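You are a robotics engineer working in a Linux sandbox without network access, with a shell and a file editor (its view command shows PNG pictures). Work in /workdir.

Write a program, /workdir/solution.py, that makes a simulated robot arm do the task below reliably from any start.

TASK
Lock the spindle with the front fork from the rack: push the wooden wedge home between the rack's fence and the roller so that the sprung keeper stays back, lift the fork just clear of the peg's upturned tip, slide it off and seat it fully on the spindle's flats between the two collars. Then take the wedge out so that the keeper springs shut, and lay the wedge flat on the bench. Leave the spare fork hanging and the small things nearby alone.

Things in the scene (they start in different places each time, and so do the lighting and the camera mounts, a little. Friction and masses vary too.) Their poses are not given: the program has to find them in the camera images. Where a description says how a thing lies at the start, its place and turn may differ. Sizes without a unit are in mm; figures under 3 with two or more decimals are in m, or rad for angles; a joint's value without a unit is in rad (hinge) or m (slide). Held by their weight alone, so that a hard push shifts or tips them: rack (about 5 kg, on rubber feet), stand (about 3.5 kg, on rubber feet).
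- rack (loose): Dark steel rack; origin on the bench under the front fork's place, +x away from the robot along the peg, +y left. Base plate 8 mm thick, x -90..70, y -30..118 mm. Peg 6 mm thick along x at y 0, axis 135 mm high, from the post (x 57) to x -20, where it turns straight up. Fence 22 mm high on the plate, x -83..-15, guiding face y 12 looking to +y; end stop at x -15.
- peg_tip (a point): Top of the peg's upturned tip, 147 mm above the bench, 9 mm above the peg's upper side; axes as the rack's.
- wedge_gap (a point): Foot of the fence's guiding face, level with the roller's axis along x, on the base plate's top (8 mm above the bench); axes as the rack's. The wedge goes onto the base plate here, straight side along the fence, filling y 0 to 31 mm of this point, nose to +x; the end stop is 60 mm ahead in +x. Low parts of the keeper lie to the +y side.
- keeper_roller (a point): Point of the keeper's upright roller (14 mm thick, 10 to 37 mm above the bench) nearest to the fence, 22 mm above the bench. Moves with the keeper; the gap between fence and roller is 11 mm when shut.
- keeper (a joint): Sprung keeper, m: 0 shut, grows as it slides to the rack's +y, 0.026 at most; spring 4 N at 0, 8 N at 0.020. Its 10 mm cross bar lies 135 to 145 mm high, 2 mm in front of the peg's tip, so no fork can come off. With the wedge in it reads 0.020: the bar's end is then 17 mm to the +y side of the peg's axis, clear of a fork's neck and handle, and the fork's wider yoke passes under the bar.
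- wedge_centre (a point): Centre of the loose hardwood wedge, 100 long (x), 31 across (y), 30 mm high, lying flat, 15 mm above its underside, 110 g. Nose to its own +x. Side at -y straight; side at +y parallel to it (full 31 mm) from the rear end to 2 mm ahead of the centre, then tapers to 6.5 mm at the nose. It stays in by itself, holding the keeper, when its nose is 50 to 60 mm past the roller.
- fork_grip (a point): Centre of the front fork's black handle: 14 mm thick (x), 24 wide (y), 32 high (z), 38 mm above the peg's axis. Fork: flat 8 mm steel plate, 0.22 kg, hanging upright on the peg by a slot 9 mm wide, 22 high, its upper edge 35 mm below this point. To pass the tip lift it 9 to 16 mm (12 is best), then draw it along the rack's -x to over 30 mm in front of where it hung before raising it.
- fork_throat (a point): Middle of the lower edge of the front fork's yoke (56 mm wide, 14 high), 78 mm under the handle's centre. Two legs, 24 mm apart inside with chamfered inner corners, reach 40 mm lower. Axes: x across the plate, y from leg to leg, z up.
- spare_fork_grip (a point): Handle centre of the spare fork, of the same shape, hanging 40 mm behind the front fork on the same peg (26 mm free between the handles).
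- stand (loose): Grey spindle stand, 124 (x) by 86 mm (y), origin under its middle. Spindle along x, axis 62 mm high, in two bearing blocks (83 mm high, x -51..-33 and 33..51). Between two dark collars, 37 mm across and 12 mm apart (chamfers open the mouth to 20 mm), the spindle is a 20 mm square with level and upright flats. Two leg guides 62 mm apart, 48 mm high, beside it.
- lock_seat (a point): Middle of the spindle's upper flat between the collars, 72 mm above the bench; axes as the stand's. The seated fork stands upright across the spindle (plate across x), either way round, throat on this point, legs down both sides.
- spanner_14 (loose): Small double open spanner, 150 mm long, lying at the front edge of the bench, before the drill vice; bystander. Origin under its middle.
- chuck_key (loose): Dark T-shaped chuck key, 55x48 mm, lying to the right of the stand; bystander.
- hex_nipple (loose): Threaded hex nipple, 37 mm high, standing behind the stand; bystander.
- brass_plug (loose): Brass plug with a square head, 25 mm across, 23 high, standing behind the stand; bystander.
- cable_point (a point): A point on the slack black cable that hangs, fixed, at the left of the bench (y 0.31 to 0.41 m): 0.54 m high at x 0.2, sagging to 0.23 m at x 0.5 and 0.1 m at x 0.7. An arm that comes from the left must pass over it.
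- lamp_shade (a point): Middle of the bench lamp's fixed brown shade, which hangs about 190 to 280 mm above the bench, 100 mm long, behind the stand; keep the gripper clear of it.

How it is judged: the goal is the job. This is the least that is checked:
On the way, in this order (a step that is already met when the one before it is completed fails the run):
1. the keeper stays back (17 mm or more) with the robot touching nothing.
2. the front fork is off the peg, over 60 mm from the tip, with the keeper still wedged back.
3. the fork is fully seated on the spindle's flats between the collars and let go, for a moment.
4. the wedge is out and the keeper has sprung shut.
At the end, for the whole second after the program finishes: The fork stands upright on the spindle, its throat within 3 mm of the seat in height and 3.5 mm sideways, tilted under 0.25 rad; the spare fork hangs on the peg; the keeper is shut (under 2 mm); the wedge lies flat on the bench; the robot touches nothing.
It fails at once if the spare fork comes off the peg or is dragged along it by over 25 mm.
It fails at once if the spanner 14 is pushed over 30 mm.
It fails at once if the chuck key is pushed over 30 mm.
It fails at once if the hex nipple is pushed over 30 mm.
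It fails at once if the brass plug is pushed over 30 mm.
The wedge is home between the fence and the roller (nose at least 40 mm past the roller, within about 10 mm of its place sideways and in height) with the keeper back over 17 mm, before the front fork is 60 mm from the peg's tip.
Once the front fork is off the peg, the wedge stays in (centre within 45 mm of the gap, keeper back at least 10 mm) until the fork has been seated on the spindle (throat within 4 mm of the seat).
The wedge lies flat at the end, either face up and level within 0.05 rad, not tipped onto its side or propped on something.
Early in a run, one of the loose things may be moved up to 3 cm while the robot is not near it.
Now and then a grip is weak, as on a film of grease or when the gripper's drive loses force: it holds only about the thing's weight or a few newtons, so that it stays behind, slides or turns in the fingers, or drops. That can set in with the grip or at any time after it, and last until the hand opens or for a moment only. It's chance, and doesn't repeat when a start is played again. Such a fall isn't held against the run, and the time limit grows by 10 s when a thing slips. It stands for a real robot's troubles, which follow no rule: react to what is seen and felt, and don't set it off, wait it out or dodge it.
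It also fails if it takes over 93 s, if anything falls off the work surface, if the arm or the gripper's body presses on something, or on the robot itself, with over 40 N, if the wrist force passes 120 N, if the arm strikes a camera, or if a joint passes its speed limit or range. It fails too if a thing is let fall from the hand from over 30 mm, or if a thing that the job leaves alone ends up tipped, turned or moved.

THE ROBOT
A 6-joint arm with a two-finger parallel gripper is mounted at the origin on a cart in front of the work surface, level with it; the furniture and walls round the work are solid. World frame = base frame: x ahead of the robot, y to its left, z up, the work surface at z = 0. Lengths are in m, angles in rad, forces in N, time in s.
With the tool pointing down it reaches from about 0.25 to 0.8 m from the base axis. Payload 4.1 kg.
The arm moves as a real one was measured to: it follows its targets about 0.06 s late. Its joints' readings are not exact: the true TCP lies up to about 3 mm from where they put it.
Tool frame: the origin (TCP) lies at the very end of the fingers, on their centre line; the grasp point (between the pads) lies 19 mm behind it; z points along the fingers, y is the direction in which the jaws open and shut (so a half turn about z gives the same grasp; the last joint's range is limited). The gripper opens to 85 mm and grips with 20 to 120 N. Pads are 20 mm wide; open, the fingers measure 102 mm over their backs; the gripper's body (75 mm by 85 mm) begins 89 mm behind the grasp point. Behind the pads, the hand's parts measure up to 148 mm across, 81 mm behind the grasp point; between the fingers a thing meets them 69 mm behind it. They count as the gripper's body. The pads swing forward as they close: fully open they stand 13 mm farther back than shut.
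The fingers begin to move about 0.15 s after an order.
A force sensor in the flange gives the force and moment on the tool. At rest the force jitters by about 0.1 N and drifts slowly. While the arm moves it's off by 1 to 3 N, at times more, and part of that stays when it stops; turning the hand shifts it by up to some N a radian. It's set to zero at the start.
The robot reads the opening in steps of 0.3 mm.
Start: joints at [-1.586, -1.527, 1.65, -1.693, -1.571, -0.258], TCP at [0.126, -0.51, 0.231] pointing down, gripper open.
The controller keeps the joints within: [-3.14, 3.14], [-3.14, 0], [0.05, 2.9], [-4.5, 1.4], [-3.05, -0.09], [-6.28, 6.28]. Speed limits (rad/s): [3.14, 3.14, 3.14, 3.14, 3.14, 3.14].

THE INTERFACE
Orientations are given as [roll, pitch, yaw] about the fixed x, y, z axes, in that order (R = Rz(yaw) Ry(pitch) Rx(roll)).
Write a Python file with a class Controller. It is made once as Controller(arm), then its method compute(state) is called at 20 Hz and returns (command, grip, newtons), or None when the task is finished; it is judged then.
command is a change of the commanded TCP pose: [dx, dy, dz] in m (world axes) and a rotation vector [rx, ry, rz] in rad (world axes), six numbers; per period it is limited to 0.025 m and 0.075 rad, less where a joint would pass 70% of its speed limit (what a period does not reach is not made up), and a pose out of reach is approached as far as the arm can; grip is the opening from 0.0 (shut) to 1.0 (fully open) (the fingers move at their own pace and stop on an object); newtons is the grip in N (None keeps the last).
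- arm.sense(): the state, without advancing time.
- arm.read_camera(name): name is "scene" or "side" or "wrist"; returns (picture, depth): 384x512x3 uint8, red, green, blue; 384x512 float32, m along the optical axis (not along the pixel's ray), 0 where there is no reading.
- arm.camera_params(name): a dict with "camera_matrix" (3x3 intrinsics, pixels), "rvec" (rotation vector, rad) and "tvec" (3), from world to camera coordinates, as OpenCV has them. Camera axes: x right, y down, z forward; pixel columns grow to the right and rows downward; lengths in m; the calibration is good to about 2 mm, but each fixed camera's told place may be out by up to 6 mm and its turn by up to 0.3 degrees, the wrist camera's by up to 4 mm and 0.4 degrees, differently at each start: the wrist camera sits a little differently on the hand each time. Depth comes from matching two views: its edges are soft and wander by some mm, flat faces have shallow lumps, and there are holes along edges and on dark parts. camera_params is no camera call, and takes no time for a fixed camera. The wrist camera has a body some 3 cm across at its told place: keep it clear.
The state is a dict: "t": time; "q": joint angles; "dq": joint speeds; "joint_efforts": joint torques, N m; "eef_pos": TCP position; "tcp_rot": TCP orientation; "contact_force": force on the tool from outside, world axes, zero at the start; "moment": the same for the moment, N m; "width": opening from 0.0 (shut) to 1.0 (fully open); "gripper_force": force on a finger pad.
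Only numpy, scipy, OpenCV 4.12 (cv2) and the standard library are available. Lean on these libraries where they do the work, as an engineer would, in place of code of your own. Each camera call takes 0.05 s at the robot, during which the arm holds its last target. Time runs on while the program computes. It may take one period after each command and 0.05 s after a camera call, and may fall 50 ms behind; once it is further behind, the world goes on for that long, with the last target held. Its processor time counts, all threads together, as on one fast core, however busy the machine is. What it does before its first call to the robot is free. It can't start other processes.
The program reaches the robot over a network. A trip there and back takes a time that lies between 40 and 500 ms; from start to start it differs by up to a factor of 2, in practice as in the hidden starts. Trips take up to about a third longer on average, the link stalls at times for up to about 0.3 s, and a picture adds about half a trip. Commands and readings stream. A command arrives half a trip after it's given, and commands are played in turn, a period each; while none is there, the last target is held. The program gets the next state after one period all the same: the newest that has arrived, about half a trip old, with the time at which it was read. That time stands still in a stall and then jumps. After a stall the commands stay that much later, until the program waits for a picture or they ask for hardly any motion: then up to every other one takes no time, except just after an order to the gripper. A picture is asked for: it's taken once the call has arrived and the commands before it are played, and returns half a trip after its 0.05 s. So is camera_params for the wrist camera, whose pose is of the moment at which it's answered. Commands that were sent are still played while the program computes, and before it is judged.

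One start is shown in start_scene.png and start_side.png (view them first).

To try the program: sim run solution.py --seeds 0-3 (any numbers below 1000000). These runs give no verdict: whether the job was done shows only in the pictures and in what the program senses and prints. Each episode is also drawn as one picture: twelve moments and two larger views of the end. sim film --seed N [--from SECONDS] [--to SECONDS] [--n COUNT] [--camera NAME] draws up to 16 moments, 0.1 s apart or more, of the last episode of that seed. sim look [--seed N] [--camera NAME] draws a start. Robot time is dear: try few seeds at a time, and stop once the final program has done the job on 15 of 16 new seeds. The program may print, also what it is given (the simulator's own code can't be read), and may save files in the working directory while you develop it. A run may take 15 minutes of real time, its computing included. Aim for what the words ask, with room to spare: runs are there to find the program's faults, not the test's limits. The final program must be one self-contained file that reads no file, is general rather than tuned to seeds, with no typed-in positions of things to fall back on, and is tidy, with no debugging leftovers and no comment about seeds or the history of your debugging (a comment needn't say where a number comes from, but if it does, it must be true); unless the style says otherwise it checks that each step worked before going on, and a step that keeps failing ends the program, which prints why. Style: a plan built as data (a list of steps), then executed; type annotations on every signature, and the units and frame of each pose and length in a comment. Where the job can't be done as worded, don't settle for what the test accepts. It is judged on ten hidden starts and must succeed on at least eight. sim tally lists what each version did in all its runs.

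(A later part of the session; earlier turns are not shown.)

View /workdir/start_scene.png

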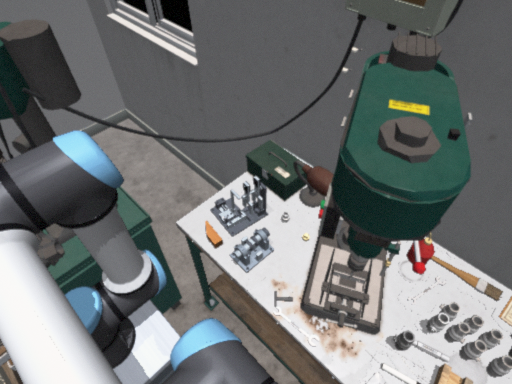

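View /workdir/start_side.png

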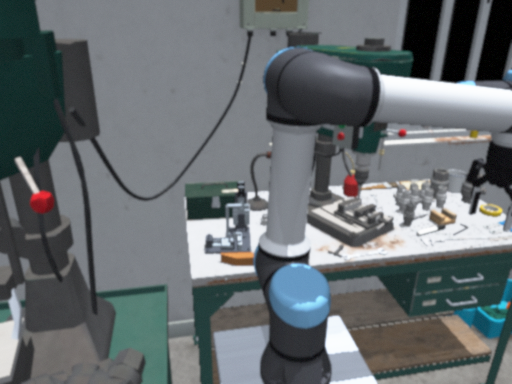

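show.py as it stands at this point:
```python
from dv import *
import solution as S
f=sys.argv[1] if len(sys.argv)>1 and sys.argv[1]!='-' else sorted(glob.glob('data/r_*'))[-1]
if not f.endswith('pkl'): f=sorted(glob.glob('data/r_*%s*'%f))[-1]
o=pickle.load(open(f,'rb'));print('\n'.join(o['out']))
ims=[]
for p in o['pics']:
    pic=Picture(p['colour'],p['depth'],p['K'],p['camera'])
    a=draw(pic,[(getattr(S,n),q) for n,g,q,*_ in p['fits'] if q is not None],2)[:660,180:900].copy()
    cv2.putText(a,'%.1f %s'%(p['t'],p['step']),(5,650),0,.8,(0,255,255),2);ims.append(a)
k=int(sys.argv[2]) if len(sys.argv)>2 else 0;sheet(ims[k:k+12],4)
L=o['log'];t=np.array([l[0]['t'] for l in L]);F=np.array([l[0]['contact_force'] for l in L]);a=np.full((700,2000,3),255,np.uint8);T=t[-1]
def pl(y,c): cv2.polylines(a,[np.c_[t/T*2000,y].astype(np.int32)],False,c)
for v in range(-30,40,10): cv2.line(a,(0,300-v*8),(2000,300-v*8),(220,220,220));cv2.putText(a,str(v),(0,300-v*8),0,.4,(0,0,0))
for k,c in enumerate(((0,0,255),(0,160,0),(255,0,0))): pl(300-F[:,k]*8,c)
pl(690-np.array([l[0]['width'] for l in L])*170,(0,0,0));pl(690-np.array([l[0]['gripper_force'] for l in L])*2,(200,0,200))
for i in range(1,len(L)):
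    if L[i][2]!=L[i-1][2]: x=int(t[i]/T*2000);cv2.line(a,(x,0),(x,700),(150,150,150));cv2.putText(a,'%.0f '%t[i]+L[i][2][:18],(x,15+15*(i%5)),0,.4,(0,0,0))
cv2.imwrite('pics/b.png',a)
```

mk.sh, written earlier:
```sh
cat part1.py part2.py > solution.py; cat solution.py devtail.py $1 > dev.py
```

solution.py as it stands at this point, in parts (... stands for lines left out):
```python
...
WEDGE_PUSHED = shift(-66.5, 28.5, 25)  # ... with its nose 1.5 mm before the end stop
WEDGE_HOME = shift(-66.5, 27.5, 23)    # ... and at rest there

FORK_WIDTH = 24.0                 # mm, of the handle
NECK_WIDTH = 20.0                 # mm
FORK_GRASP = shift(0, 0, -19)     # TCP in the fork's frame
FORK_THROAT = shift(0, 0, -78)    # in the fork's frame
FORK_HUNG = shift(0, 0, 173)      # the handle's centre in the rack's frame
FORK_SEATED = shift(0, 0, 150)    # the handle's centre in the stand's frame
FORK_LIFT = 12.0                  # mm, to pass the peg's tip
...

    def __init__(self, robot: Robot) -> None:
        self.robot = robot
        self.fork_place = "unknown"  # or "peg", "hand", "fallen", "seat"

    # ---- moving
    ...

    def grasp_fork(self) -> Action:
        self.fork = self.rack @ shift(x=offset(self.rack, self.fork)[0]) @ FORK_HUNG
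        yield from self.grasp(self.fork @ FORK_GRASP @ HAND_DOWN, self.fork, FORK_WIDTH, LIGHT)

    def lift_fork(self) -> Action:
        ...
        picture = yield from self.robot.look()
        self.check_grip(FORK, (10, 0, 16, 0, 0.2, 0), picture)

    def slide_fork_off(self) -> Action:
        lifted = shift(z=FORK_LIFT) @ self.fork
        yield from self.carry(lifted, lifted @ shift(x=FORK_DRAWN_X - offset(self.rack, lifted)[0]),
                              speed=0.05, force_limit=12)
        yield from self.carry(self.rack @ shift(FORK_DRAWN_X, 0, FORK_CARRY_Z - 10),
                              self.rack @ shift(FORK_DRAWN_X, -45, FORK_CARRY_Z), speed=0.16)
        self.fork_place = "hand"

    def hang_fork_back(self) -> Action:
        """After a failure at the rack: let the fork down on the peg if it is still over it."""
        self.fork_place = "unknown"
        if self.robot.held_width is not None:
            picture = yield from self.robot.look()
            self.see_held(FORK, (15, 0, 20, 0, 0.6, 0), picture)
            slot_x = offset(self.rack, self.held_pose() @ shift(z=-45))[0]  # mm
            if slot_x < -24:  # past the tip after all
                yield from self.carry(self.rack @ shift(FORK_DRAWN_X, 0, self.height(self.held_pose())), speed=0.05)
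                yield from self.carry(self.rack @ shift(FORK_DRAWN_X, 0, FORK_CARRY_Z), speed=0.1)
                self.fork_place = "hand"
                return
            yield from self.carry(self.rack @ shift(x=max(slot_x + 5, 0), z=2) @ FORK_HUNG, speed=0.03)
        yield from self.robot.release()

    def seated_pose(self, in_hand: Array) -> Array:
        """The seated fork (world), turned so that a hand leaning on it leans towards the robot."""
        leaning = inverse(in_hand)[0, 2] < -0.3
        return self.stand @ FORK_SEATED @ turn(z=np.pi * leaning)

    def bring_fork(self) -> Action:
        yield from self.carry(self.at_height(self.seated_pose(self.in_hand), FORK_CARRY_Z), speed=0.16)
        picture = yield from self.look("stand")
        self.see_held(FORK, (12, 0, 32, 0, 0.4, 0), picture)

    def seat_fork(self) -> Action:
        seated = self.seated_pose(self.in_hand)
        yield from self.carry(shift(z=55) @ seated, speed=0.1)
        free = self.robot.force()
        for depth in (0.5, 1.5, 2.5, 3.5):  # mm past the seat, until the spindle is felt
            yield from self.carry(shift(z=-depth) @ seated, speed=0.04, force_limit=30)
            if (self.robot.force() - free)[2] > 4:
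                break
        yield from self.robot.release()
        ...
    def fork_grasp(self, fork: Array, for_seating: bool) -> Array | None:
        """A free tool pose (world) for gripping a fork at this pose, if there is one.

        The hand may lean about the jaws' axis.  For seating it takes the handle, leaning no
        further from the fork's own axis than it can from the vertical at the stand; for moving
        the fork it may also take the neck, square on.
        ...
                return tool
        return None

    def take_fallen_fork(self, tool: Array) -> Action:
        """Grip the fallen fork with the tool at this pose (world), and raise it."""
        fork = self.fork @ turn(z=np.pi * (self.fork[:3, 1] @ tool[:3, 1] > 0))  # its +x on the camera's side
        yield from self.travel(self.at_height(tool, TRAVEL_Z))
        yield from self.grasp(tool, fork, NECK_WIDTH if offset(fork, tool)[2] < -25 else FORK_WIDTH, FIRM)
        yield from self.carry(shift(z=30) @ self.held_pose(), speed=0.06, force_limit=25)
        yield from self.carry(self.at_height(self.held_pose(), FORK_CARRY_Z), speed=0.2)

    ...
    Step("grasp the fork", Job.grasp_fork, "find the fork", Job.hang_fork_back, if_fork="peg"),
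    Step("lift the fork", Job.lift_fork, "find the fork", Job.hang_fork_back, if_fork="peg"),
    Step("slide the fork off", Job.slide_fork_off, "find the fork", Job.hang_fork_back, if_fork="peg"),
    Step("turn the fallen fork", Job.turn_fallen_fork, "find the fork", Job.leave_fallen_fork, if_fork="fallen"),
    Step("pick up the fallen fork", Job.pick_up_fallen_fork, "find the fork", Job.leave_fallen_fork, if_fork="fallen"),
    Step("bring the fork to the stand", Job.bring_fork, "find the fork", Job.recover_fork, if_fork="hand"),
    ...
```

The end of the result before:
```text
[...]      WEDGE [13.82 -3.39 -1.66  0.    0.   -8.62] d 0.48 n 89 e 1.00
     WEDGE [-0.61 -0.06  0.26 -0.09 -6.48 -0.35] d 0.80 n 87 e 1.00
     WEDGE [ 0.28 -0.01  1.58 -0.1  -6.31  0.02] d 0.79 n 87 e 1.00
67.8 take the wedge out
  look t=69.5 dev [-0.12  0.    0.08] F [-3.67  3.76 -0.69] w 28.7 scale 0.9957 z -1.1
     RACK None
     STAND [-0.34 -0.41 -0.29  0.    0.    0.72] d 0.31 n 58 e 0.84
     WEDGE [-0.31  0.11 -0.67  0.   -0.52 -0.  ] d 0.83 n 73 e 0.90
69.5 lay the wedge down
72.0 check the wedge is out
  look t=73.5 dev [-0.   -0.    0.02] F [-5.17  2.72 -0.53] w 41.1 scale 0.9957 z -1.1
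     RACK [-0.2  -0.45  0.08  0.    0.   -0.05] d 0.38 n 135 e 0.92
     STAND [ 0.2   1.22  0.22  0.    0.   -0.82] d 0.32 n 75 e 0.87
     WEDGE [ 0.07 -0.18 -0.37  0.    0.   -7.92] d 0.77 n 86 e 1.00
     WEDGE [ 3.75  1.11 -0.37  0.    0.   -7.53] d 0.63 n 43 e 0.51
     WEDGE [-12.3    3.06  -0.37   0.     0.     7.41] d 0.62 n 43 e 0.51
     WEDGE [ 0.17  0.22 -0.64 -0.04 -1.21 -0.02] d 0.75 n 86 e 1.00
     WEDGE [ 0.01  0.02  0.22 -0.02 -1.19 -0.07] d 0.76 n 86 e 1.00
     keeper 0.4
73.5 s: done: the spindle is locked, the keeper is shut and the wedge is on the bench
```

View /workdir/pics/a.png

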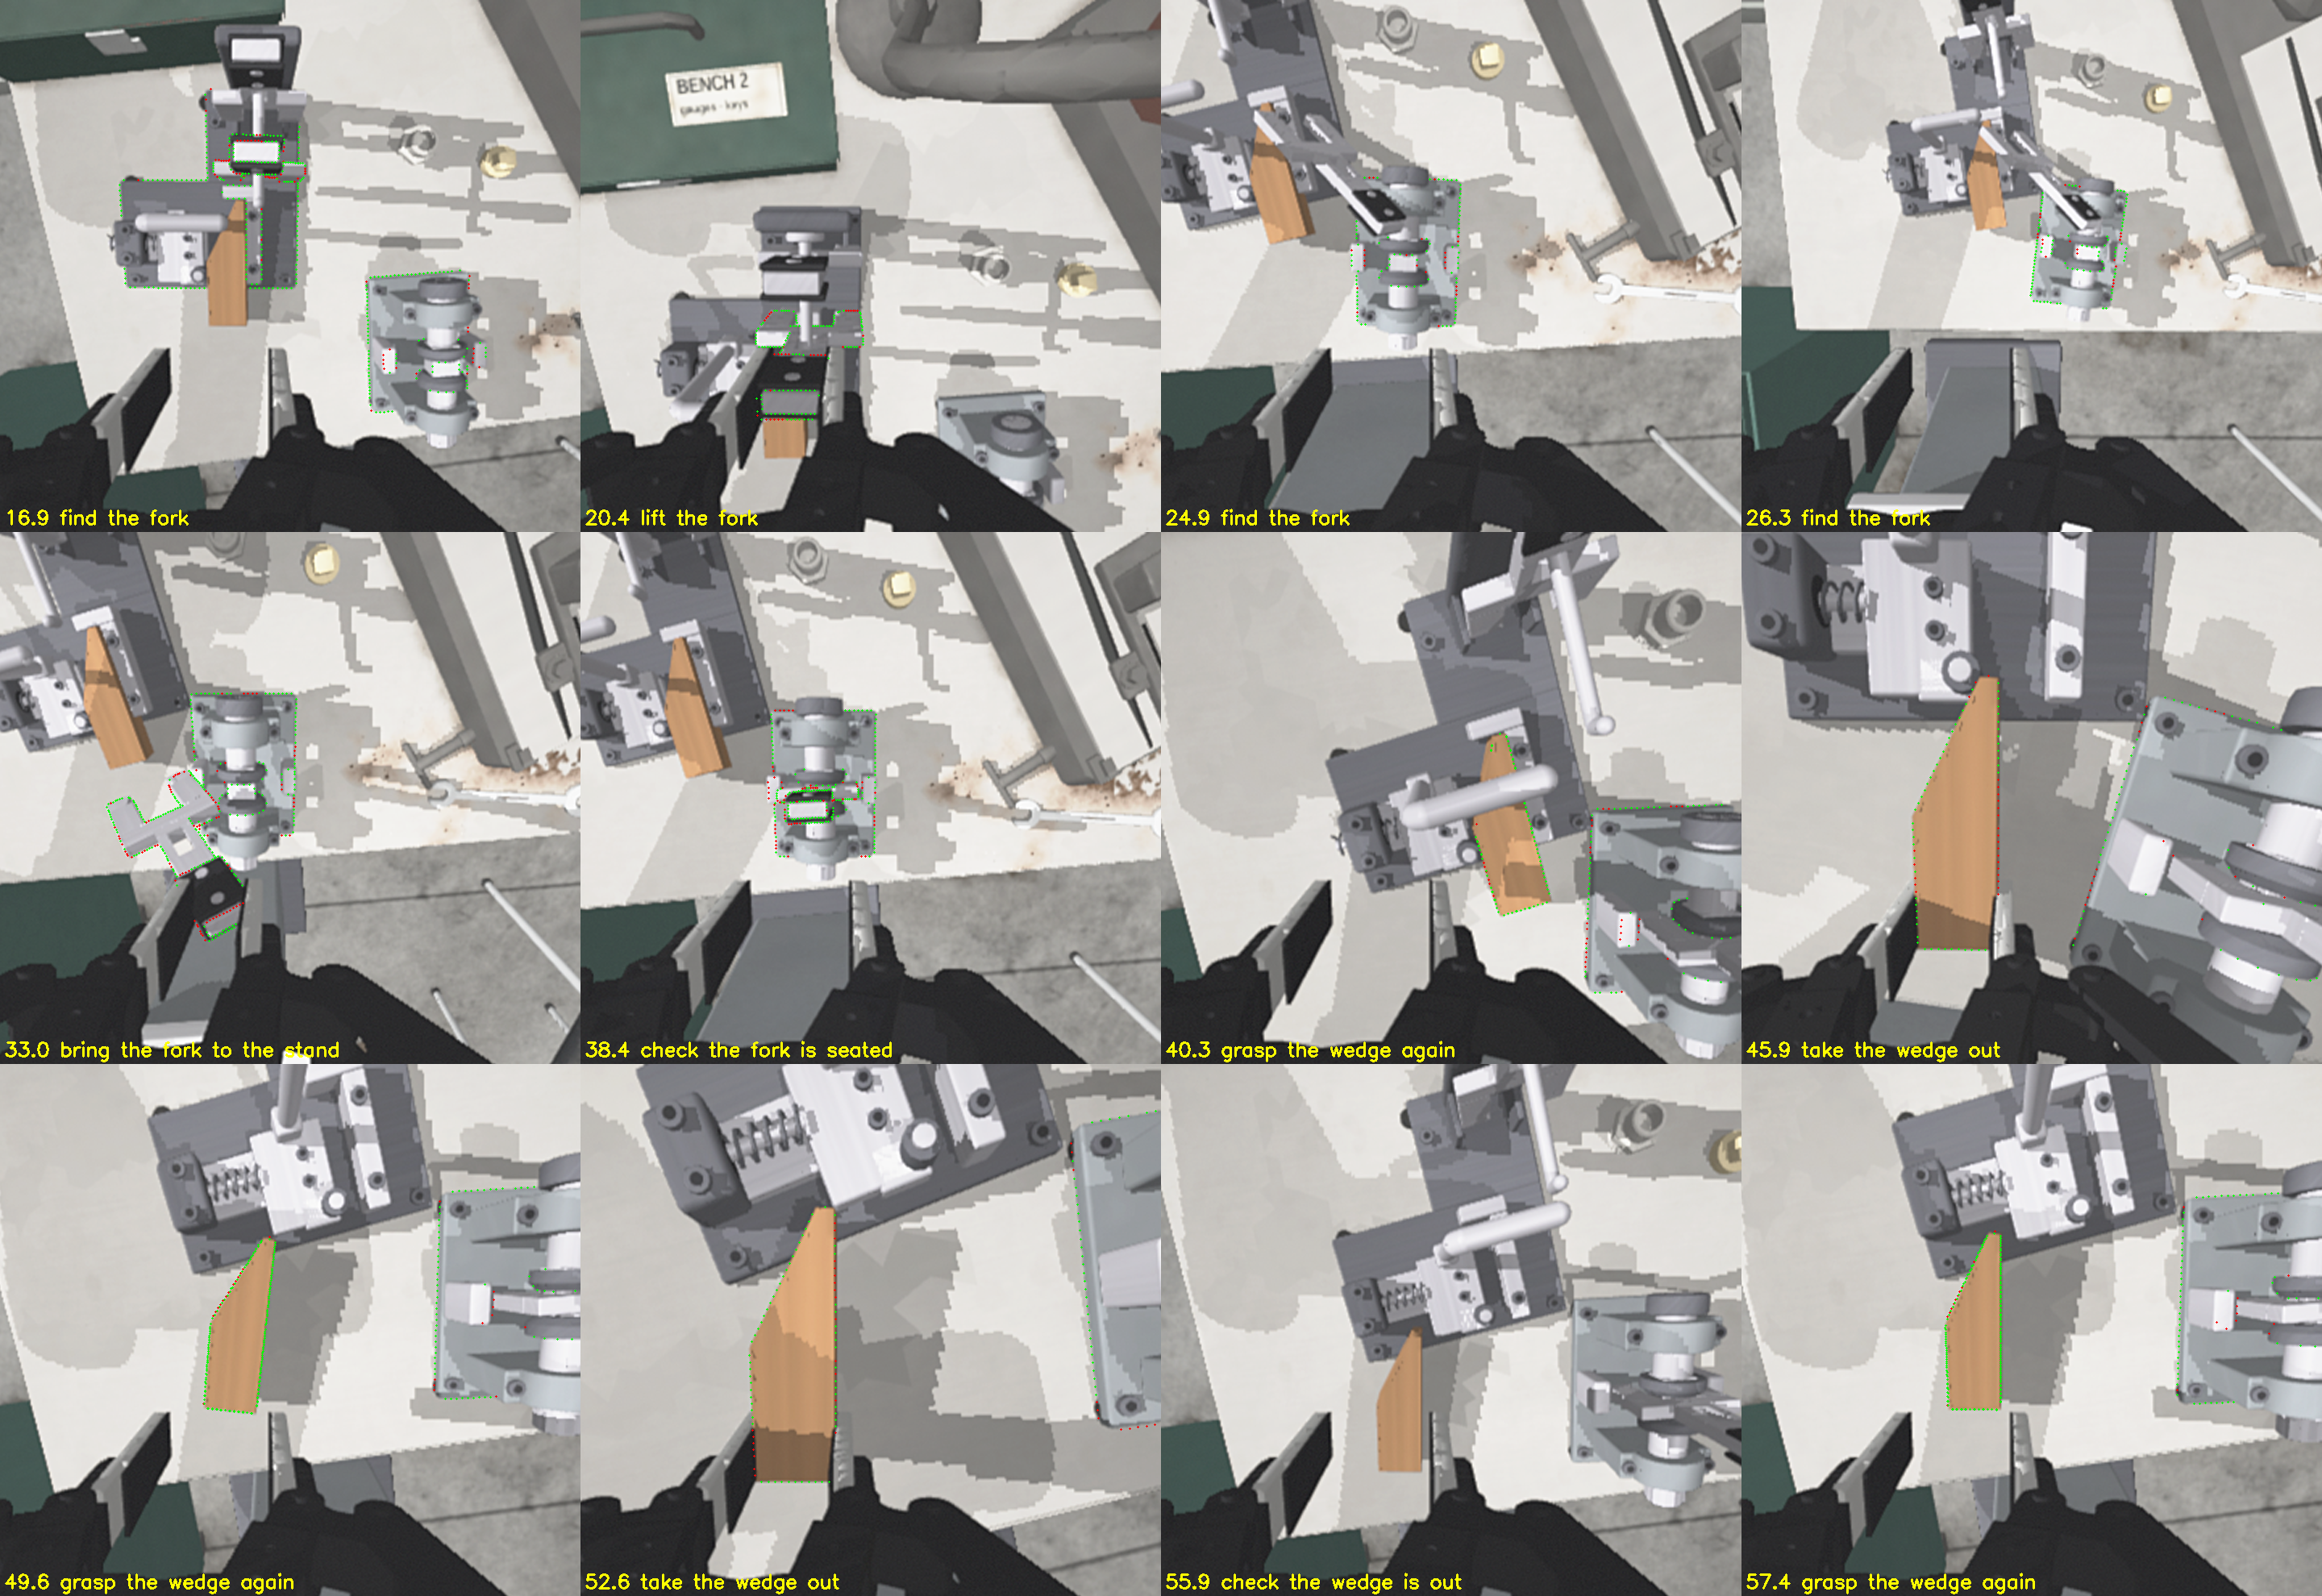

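```bash
cd /workdir && python3 - <<'E'
import pickle,glob,numpy as np
import solution as S
np.set_printoptions(precision=1,suppress=True,linewidth=170)
d=pickle.load(open(glob.glob('data/*_3064.pkl')[0],'rb'))
rack=[f[2] for p in d['pics'] if p['t']<17 for f in p['fits'] if f[0]=='RACK' and f[2] is not None][-1]
for s,t,st,o in d['log']:
    if 20.2<s['t']<24: print('%.2f'%s['t'],st[:8],'w %.1f'%(s['width']*85),'g %.1f'%s['gripper_force'],S.offset(rack,t)[:3],S.apply(S.inverse(rack),np.array(s['eef_pos']))*1e3,rack[:3,:3].T@s['contact_force'])
E
sim film --seed 23 --from 20.4 --to 23.9 --n 12 --camera wrist
```

```text
20.41 slide th w 22.3 g 32.1 [ -0.3  -0.1 166.2] [  0.8   0.  165.8] [-4.4  2.9 -2.3]
20.46 slide th w 22.3 g 32.1 [ -1.6  -0.1 166.3] [  0.8   0.  165.8] [-4.4  3.  -2.4]
20.51 slide th w 22.3 g 32.1 [ -3.4  -0.1 166.5] [  0.8   0.  165.8] [-4.3  3.  -2. ]
20.55 slide th w 22.3 g 32.1 [ -5.7  -0.2 166.6] [  0.6  -0.  165.8] [-4.2  2.9 -1.7]
20.61 slide th w 22.3 g 32.1 [ -8.2  -0.2 166.6] [ -0.2  -0.1 165.9] [-4.2  3.2 -2. ]
20.64 slide th w 22.3 g 32.1 [-10.7  -0.2 166.6] [ -0.9  -0.1 166. ] [-3.8  3.1 -1.6]
20.68 slide th w 22.3 g 32.1 [-13.2  -0.2 166.6] [ -2.1  -0.1 166.1] [-4.1  2.2 -1.9]
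20.74 slide th w 24.6 g 0.0 [-15.7  -0.2 166.6] [ -4.1  -0.1 166.3] [-3.8  3.6 -0.9]
20.81 slide th w 25.9 g 0.0 [-18.2  -0.2 166.6] [ -7.   -0.2 166.5] [-3.8  3.3  0.9]
20.86 slide th w 25.9 g 0.0 [-20.7  -0.2 166.6] [ -9.5  -0.2 166.5] [-3.9  2.6  0.6]
20.91 slide th w 25.9 g 0.0 [-23.2  -0.2 166.6] [-12.   -0.2 166.6] [-3.   2.9  0.6]
20.96 slide th w 25.9 g 0.0 [-25.7  -0.2 166.6] [-14.5  -0.2 166.6] [-3.1  3.   0.8]
21.01 slide th w 25.9 g 0.0 [-28.2  -0.2 166.6] [-17.   -0.2 166.6] [-2.8  3.   0.8]
21.06 slide th w 22.6 g 15.1 [-30.7  -0.2 166.6] [-19.5  -0.2 166.6] [-2.   3.6  1.7]
21.11 slide th w 21.3 g 30.6 [-33.2  -0.2 166.6] [-21.8  -0.2 166.8] [-2.2  3.1  1.1]
21.15 slide th w 21.3 g 30.6 [-35.7  -0.2 166.6] [-23.9  -0.2 166.8] [-2.7  3.2  0.4]
21.21 slide th w 21.3 g 30.6 [-38.2  -0.2 166.6] [-26.8  -0.2 166.8] [-2.6  2.8  0.4]
21.26 slide th w 21.3 g 30.1 [-40.7  -0.2 166.6] [-29.   -0.2 166.8] [ 4.1  2.5 -4.8]
21.31 slide th w 21.3 g 29.7 [-43.2  -0.2 166.6] [-31.4  -0.2 166.7] [ 3.3  2.4 -4.7]
21.35 slide th w 21.3 g 29.6 [-45.7  -0.2 166.6] [-33.3  -0.2 166.6] [ 4.   1.8 -4.5]
21.40 slide th w 21.3 g 29.5 [-48.2  -0.2 166.6] [-35.7  -0.3 166.5] [ 2.8  2.1 -4.4]
21.46 slide th w 21.3 g 29.5 [-50.5  -0.2 166.6] [-38.7  -0.3 166.5] [ 1.8  2.7 -2.9]
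21.51 slide th w 21.1 g 29.5 [-52.3  -0.2 166.6] [-41.2  -0.3 166.5] [ 1.7  3.3 -2. ]
21.56 slide th w 21.1 g 29.5 [-53.6  -0.2 166.6] [-43.8  -0.3 166.6] [ 0.5  2.5 -3.3]
21.59 slide th w 21.1 g 29.4 [-54.4  -0.2 166.6] [-45.4  -0.2 166.6] [ 0.2  2.3 -2.7]
21.66 slide th w 20.8 g 29.4 [-54.7  -0.2 166.6] [-48.7  -0.2 166.6] [ 0.9  1.5 -2.3]
21.70 slide th w 20.8 g 29.4 [-54.7  -0.2 166.6] [-50.5  -0.2 166.6] [ 0.1  2.5 -1.8]
21.76 slide th w 20.8 g 29.4 [-54.7  -0.2 166.6] [-52.4  -0.2 166.7] [-0.3  2.4 -2.2]
21.79 slide th w 20.8 g 29.4 [-54.7  -0.2 166.6] [-53.2  -0.2 166.7] [ 0.1  2.6 -2. ]
21.86 slide th w 20.8 g 29.3 [-54.7  -0.2 168.2] [-54.2  -0.2 166.8] [-0.5  2.6 -0.2]
22.02 slide th w 20.8 g 29.5 [-54.7  -0.2 171.4] [-54.4  -0.2 166.8] [-1.   2.9  0.5]
22.08 slide th w 20.8 g 29.5 [-54.7  -0.2 176.2] [-54.4  -0.2 166.8] [-1.   2.8  0.8]
22.13 slide th w 20.8 g 29.5 [-54.7  -0.2 182.6] [-54.5  -0.2 166.8] [-1.   2.5 -0.2]
22.15 slide th w 20.8 g 29.5 [-54.7  -1.5 189.5] [-54.5  -0.2 167. ] [-1.6  2.8 -0.3]
22.23 slide th w 20.8 g 30.7 [-54.7  -4.5 195.1] [-54.8  -0.2 169.9] [-3.   2.8 -2.8]
22.27 slide th w 20.8 g 34.1 [-54.7  -9.  199.5] [-55.   -0.2 172.8] [-5.1  3.6 -3.7]
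22.33 slide th w 20.8 g 37.2 [-54.7 -15.  202.7] [-55.1  -0.1 177. ] [-3.4  4.3 -5. ]
22.38 slide th w 20.8 g 36.7 [-54.7 -22.6 204.6] [-55.1  -0.4 182.5] [-3.7  4.2 -2.5]
22.43 slide th w 20.8 g 37.0 [-54.7 -30.3 206.3] [-54.9  -1.9 189.1] [-4.2  5.1 -1.1]
22.47 slide th w 20.8 g 33.2 [-54.7 -36.3 207.6] [-54.8  -3.5 193. ] [  5.6  16.8 -38.7]
22.53 slide th w 20.8 g 33.4 [-54.7 -40.8 208.6] [-56.   -8.1 196.6] [  2.4  11.8 -40.9]
22.58 slide th w 20.8 g 32.9 [-54.7 -43.8 209.3] [-56.3 -14.3 199.1] [  0.2  13.1 -40.8]
22.63 slide th w 20.8 g 32.1 [-54.7 -45.2 209.6] [-56.5 -21.5 200.9] [ -0.9  13.6 -40.2]
22.68 bring th w 20.8 g 31.4 [-55.8 -46.4 209.6] [-56.7 -28.7 202.4] [ -3.1  13.  -38. ]
22.73 bring th w 20.8 g 31.3 [-57.9 -48.7 209.6] [-56.8 -34.8 203.6] [ -3.1  11.  -40.3]
22.76 bring th w 20.8 g 31.5 [-61.1 -52.3 209.6] [-56.9 -37.4 204.1] [ -5.5   9.6 -40.8]
22.76 bring th w 20.8 g 31.5 [-65.4 -57.1 209.6] [-56.9 -37.4 204.1] [ -5.5   9.6 -40.8]
22.88 bring th w 20.8 g 31.1 [-70.7 -63.1 209.6] [-57.2 -44.6 205.6] [ -4.8   8.1 -40.1]
22.93 bring th w 20.8 g 30.8 [-76.1 -69.  209.6] [-57.8 -45.4 205.6] [ -4.3   8.6 -39.1]
22.98 bring th w 20.6 g 30.2 [-81.4 -75.  209.6] [-59.7 -47.3 205.5] [ -3.1  11.2 -41. ]
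23.03 bring th w 20.6 g 30.3 [-86.7 -81.  209.6] [-62.4 -50.2 205.5] [ -1.   12.4 -39. ]
23.08 bring th w 20.3 g 31.0 [-92.1 -86.9 209.6] [-66.1 -54.2 205.6] [  0.9  13.9 -40.2]
23.13 bring th w 20.3 g 30.8 [-97.4 -92.9 209.6] [-70.8 -59.4 205.8] [  3.4  16.4 -37. ]
23.18 bring th w 20.3 g 30.6 [-102.7  -98.9  209.6] [-74.9 -64.1 206.1] [  6.5  18.9 -36.8]
23.23 bring th w 19.8 g 30.0 [-108.  -104.8  209.7] [-79.9 -70.  206.3] [ 10.3  17.4 -39.5]
23.28 bring th w 19.3 g 29.3 [-113.4 -110.8  209.7] [-85.8 -76.8 206.6] [ 11.7  18.5 -36. ]
23.33 bring th w 16.8 g 25.8 [-118.7 -116.7  209.7] [-91.  -82.9 207. ] [  9.3  19.3 -24.6]
23.38 bring th w 4.6 g 0.0 [-118.7 -116.7  209.7] [-96.  -90.5 208.5] [-3.1  3.8  0.7]
23.43 bring th w 0.3 g 0.0 [-118.7 -116.7  209.7] [-101.1  -96.9  209.4] [-3.6  3.1  2.5]
23.48 bring th w 0.0 g 0.0 [-118.7 -116.7  209.7] [-106.4 -103.   209.6] [-4.1  2.7  0.6]
23.53 bring th w 0.0 g 0.0 [-118.7 -116.7  209.7] [-111.8 -109.   209.7] [-4.7  1.9  0.2]
23.58 bring th w 0.0 g 0.0 [-118.7 -116.7  209.7] [-116.7 -114.5  209.7] [-6.6  1.2  0.2]
23.63 bring th w 0.0 g 0.0 [-118.7 -116.7  209.7] [-118.5 -116.6  209.8] [-4.7  3.3  0.2]
23.67 bring th w 0.0 g 0.0 [-118.7 -116.7  209.7] [-118.7 -116.9  209.8] [-4.   3.2 -0.1]
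23.73 bring th w 4.8 g 0.0 [-118.7 -116.7  209.7] [-118.7 -116.9  209.8] [-3.6  3.5  0.2]
23.78 bring th w 12.2 g 0.0 [-118.7 -116.7  209.7] [-118.7 -116.8  209.7] [-3.8  3.4 -0. ]
23.82 bring th w 18.3 g 0.0 [-118.7 -116.7  209.7] [-118.7 -116.8  209.7] [-3.7  3.3 -0.3]
23.88 bring th w 27.2 g 0.0 [-118.7 -116.7  209.7] [-118.7 -116.8  209.7] [-3.7  3.1 -0.2]
23.92 bring th w 32.0 g 0.0 [-118.7 -116.7  209.7] [-118.7 -116.8  209.7] [-3.5  3.2  0.2]
23.98 find the w 40.6 g 0.0 [-120.4 -117.6  210.8] [-118.7 -116.8  209.7] [-3.5  3.2 -0. ]
picture: /workdir/pics/part_5_23.png
```

```bash
cd /workdir && python3 show.py 3083 6 | tail -22
```

View /workdir/pics/film_39_24.png

```text
     STAND [-0.66 -0.35 -0.23  0.    0.   -0.03] d 0.39 n 111 e 0.96
26.1 turn the fallen fork
26.1 s: 'turn the fallen fork' failed: the hand cannot get at the fork
26.9 find the fork
  look t=27.6 dev [-0. -0. -0.] F [ 0.79 -1.45  0.5 ] w 41.1 scale 1.0005 z -0.9
     RACK [ 0.   -0.06  0.23  0.    0.    0.02] d 0.33 n 125 e 0.94
     STAND [-0.02  0.02  0.28  0.    0.   -0.03] d 0.39 n 110 e 0.96
27.6 turn the fallen fork
27.6 s: 'turn the fallen fork' failed: the hand cannot get at the fork
28.3 find the fork
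  look t=29.1 dev [-0.  0. -0.] F [ 0.73 -1.56  0.55] w 41.1 scale 1.0005 z -0.9
     RACK [-0.   -0.   -0.11  0.    0.   -0.  ] d 0.33 n 125 e 0.95
     STAND [-0.02  0.    0.12  0.    0.    0.06] d 0.38 n 108 e 0.94
29.1 turn the fallen fork
29.1 s: 'turn the fallen fork' failed: the hand cannot get at the fork
29.8 find the fork
  look t=30.6 dev [-0. -0. -0.] F [ 0.58 -1.29  0.35] w 41.1 scale 1.0005 z -0.9
     RACK [ 0.   -0.01  0.16  0.    0.    0.  ] d 0.34 n 122 e 0.94
     STAND [ 0.01 -0.11 -0.38  0.    0.   -0.02] d 0.39 n 113 e 0.95
30.6 turn the fallen fork
30.6 s: 'turn the fallen fork' failed: the hand cannot get at the fork
30.6 s: giving up: 'turn the fallen fork' has failed 4 times
```

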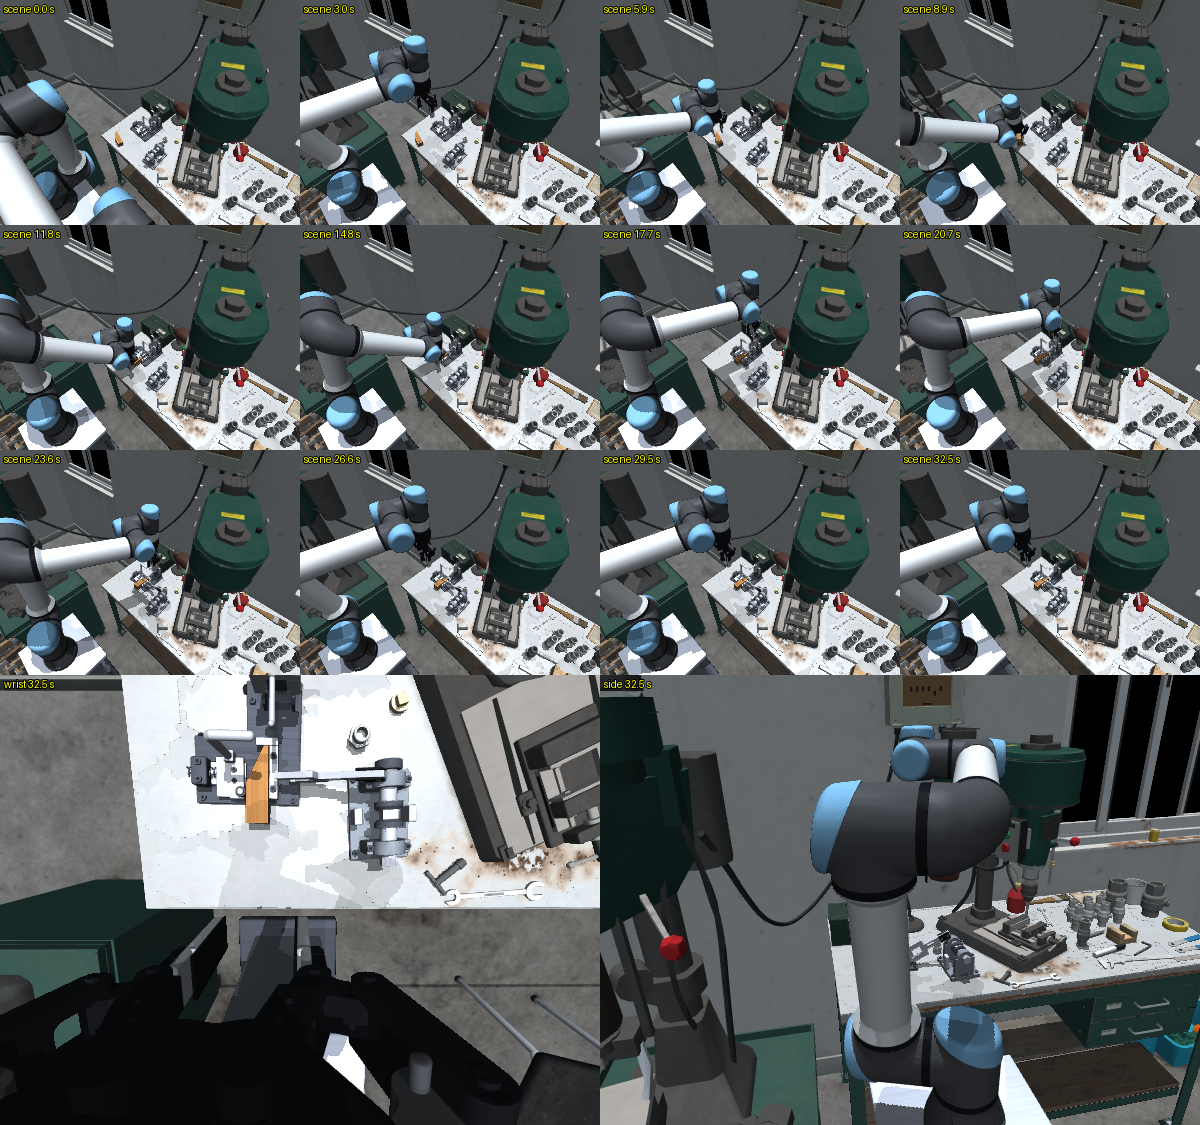

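```bash
cd /workdir && cat t6.py; python3 - <<'E'
def edit(fn, pairs):
    s=open(fn).read()
    for a,b in pairs:
        assert s.count(a)==1,(s.count(a),a)
        s=s.replace(a,b)
    open(fn,'w').write(s)
s=open('/workdir/part2.py').read()
def between(a,b): i=s.index(a); return s[i:s.index(b,i)]
edit('/workdir/part2.py',[
('''FORK_WIDTH = 24.0                 # mm, of the handle
NECK_WIDTH = 20.0                 # mm
''','''HANDLE_SIZE = (14.0, 24.0)        # mm along the fork's x and y
NECK_SIZE = (8.0, 20.0)           # mm along the fork's x and y
'''),
('''FORK_THROAT = shift(0, 0, -78)    # in the fork's frame
''','''FORK_SLOT = shift(0, 0, -35)      # the slot's upper edge in the fork's frame
FORK_THROAT = shift(0, 0, -78)    # in the fork's frame
'''),
('self.fork, FORK_WIDTH, LIGHT)','self.fork, HANDLE_SIZE[1], LIGHT)'),
(between('    def slide_fork_off','    def bring_fork'),'''    def slide_fork_off(self) -> Action:
        """Draw the fork over the tip, feeling for a catch, and see that it has not stayed hooked."""
        lifted = shift(z=FORK_LIFT) @ self.fork
        drawn = self.at_rack(FORK_DRAWN_X, 0, offset(self.rack, lifted)[2])
        yield from self.while_gripping(self.carry(lifted, drawn, speed=0.05, force_limit=12))
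        picture = yield from self.robot.look()
        self.check_grip(FORK, (10, 0, 16, 0, 0.2, 0), picture)
        self.fork_place = "off the peg"

    def hang_fork_back(self) -> Action:
        """After a failure at the rack: let the fork down on the peg if it is still over it."""
        self.fork_place = "unknown"
        if self.robot.held_width is not None:
            picture = yield from self.robot.look()
            self.see_held(FORK, (15, 0, 20, 0, 0.7, 0), picture)
            x, _, z = offset(self.rack @ FORK_HUNG @ FORK_SLOT, self.held_pose() @ FORK_SLOT)[:3]  # mm, rack's axes
            if x < -32:  # past the tip after all
                yield from self.carry(self.at_rack(FORK_DRAWN_X, 0, self.height(self.held_pose())),
                                      speed=0.05, force_limit=12)
                self.fork_place = "off the peg"
                return
            back = shift(*self.rack[:3, 0] * max(-6 - x, 0)) @ self.held_pose()
            yield from self.carry(back, shift(z=min(2 - z, 0)) @ back, speed=0.03, force_limit=12)
        yield from self.robot.release()

    def raise_fork(self) -> Action:
        """Raise the fork before the peg, and move it aside from the rack."""
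        yield from self.carry(self.at_rack(FORK_DRAWN_X, 0, FORK_CARRY_Z - 10),
                              self.at_rack(FORK_DRAWN_X, -45, FORK_CARRY_Z), speed=0.16, force_limit=20)
        self.fork_place = "hand"

    def seated_pose(self, in_hand: Array) -> Array:
        """The seated fork (world), given its pose in the tool's frame.  It is turned round to keep
        a leaning hand on the robot's side or the left, or else the camera away from the drill press."""
        seated, tool = self.stand @ FORK_SEATED, inverse(in_hand)  # tool: fork's frame
        lean = tool[1, 2] - tool[0, 2]  # positive if the wrist is on the far side or the right
        camera = seated @ tool @ self.robot.mount
        return seated @ turn(z=np.pi * (lean > 0 if abs(lean) > 0.3 else drill_gap(camera[:3, 3]) < CAMERA_GAP))

'''),
(between('    def camera_crowds_drill','    def at_rack'),''),
('''        self.fork = self.rack @ shift(x=x) @ FORK_HUNG @ turn(z=np.pi * self.camera_crowds_drill())
''','''        turned = self.seated_pose(inverse(FORK_GRASP @ HAND_DOWN))[:3, 0] @ self.stand[:3, 0] < 0
        self.fork = self.rack @ shift(x=x) @ FORK_HUNG @ turn(z=np.pi * turned)
'''),
('''UNDER_DRILL = 180.0 ''','''CAMERA_GAP = 45.0    # mm from that plane: the least for the camera
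UNDER_DRILL = 180.0 '''),
('''# or "peg", "hand", "fallen", "seat"''','''# or "peg", "off the peg", "hand", "fallen", "seat"'''),
('''    Step("turn the fallen fork",''','''    Step("raise the fork", Job.raise_fork, "find the fork", Job.recover_fork, if_fork="off the peg"),
    Step("turn the fallen fork",'''),
(between('''        The hand may lean about the jaws' axis.''','    def take_fallen_fork'),'''        The jaws close on the fork's edges or, if it stands on one, across its plate; the hand may
        lean about their axis.  For seating it leans no further from the fork's own axis than it
        can from the vertical at the stand; for moving the fork it may lean further.
        """
        # Holds: the turn (rad) about the fork's axis, mm down it from the handle's centre, and
        # the lean (rad) from it.
        if for_seating:
            holds = [(twist, down, lean) for twist, down in ((0, 0), (np.pi / 2, 0), (np.pi / 2, 32))
                     for lean in np.arange(0, MAX_LEAN, 0.1)]
        else:
            holds = [(0, 0, lean) for lean in np.arange(-2.1, 2.11, 0.15)]
            holds += [(0, 42, side * lean) for side in (-1, 1) for lean in np.arange(1.1, 2.1, 0.15)]
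        options = []
        for flip, (twist, down, lean), reach in itertools.product((0, np.pi), holds, (19, 10, 4, 2, 0, -2)):
            grip = shift(z=-down) @ turn(z=twist) @ turn(y=lean) @ shift(z=-reach) @ HAND_DOWN  # tool, fork's frame
            tool = fork @ turn(z=flip) @ grip
            from_vertical, hand = np.pi - tilt(tool), apply(tool, HAND.corners)
            if from_vertical > MAX_LEAN or hand[:, 2].min() < self.robot.bench_z + 0.5 * MM or not in_free_room(hand):
                continue
            poses = [tool, self.seated_pose(inverse(grip)) @ grip] if for_seating else [tool]
            if min(map(elbow_room, poses)) > MIN_ELBOW_ROOM:
                cost = max(from_vertical, lean * for_seating) - 0.02 * reach + 0.005 * down + 0.5 * twist
                options.append((cost + 0.1 * abs(heading(tool)) + 0.2 * (lean < 0), poses))
        near = self.obstacles[np.linalg.norm(self.obstacles - fork[:3, 3], axis=1) < 250 * MM]
        for _, poses in sorted(options, key=lambda option: option[0]):
            if all(HAND.distance_at(shift(z=z) @ pose, near).min() > 0 for pose in poses for z in (0, 30, 60, 100)):
                return poses[0]
        return None

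'''),
('''        yield from self.grasp(tool, fork, NECK_WIDTH if offset(fork, tool)[2] < -25 else FORK_WIDTH, FIRM)
''','''        size = NECK_SIZE if offset(fork, tool)[2] < -25 else HANDLE_SIZE
        yield from self.grasp(tool, fork, size[np.argmax(np.abs(tool[:3, 1] @ fork[:3, :2]))], FIRM)
'''),
])
E
sh mk.sh; python3 t6.py 3083 2297 2535 2168 2298 2169 2536
```

```text
from dv import *
import solution as S
class R: pass
for f in sys.argv[1:]:
  o=pickle.load(open(glob.glob('data/r_*%s*'%f)[0],'rb'))
  for p in o['pics'][1:]:
    if abs(p['tool'][2,3]-.31)>.002: continue
    pic=Picture(p['colour'],p['depth'],p['K'],p['camera']);r=R();r.bench_z=-.001;j=Job(r);j.rack=o['poses']['rack'];j.stand=o['poses']['stand'];j.wedge=j.rack@WEDGE_HOME
    c=pic.cloud();level=c[abs(c[:,2])<.002,:2];j.bench_edges=ConvexHull(level[KDTree(level).query_ball_point(level,.008,return_length=True)>=6]).equations
    def g(*a):
        return pic
        yield
    j.travel=lambda x:iter(());j.look=g
    S0=S.refine
    def rf(*a,**k):
        x=S0(*a,**k)
        if 1: print('   ',round(x.depth_score,2),x.edge_count,round(x.edge_share,2))
        return x
    S.refine=rf;t=time.time()
    try:
        list(j.find_fallen_fork());print(p['t'],offset(np.eye(4),j.fork),time.time()-t)
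        for m in (True,False):
            t=time.time();T=j.fork_grasp(j.fork,m);print('  seat' if m else '  move',None if T is None else (offset(j.fork,T)[:3],round(np.pi-tilt(T),2),round(heading(T),2)),round(time.time()-t,2))
        t=time.time();print('  place',offset(j.rack,j.turning_place())[:3],time.time()-t)
    except StepFailed as e: print(p['t'],e)
    S.refine=S0
    0.32 68 0.8
26.1417 [ 561.587 -135.478   79.776   -0.408   -0.026    0.003] 0.10778450965881348
Traceback (most recent call last):
  File "/workdir/t6.py", line 23, in <module>
    t=time.time();T=j.fork_grasp(j.fork,m);print('  seat' if m else '  move',None if T is None else (offset(j.fork,T)[:3],round(np.pi-tilt(T),2),round(heading(T),2)),round(time.time()-t,2))
                    ~~~~~~~~~~~~^^^^^^^^^^
  File "/workdir/solution.py", line 1197, in fork_grasp
    poses = [tool, self.seated_pose(inverse(grip)) @ grip] if for_seating else [tool]
                   ~~~~~~~~~~~~~~~~^^^^^^^^^^^^^^^
  File "/workdir/solution.py", line 1118, in seated_pose
    camera = seated @ tool @ self.robot.mount
                             ^^^^^^^^^^^^^^^^
AttributeError: 'R' object has no attribute 'mount'
```

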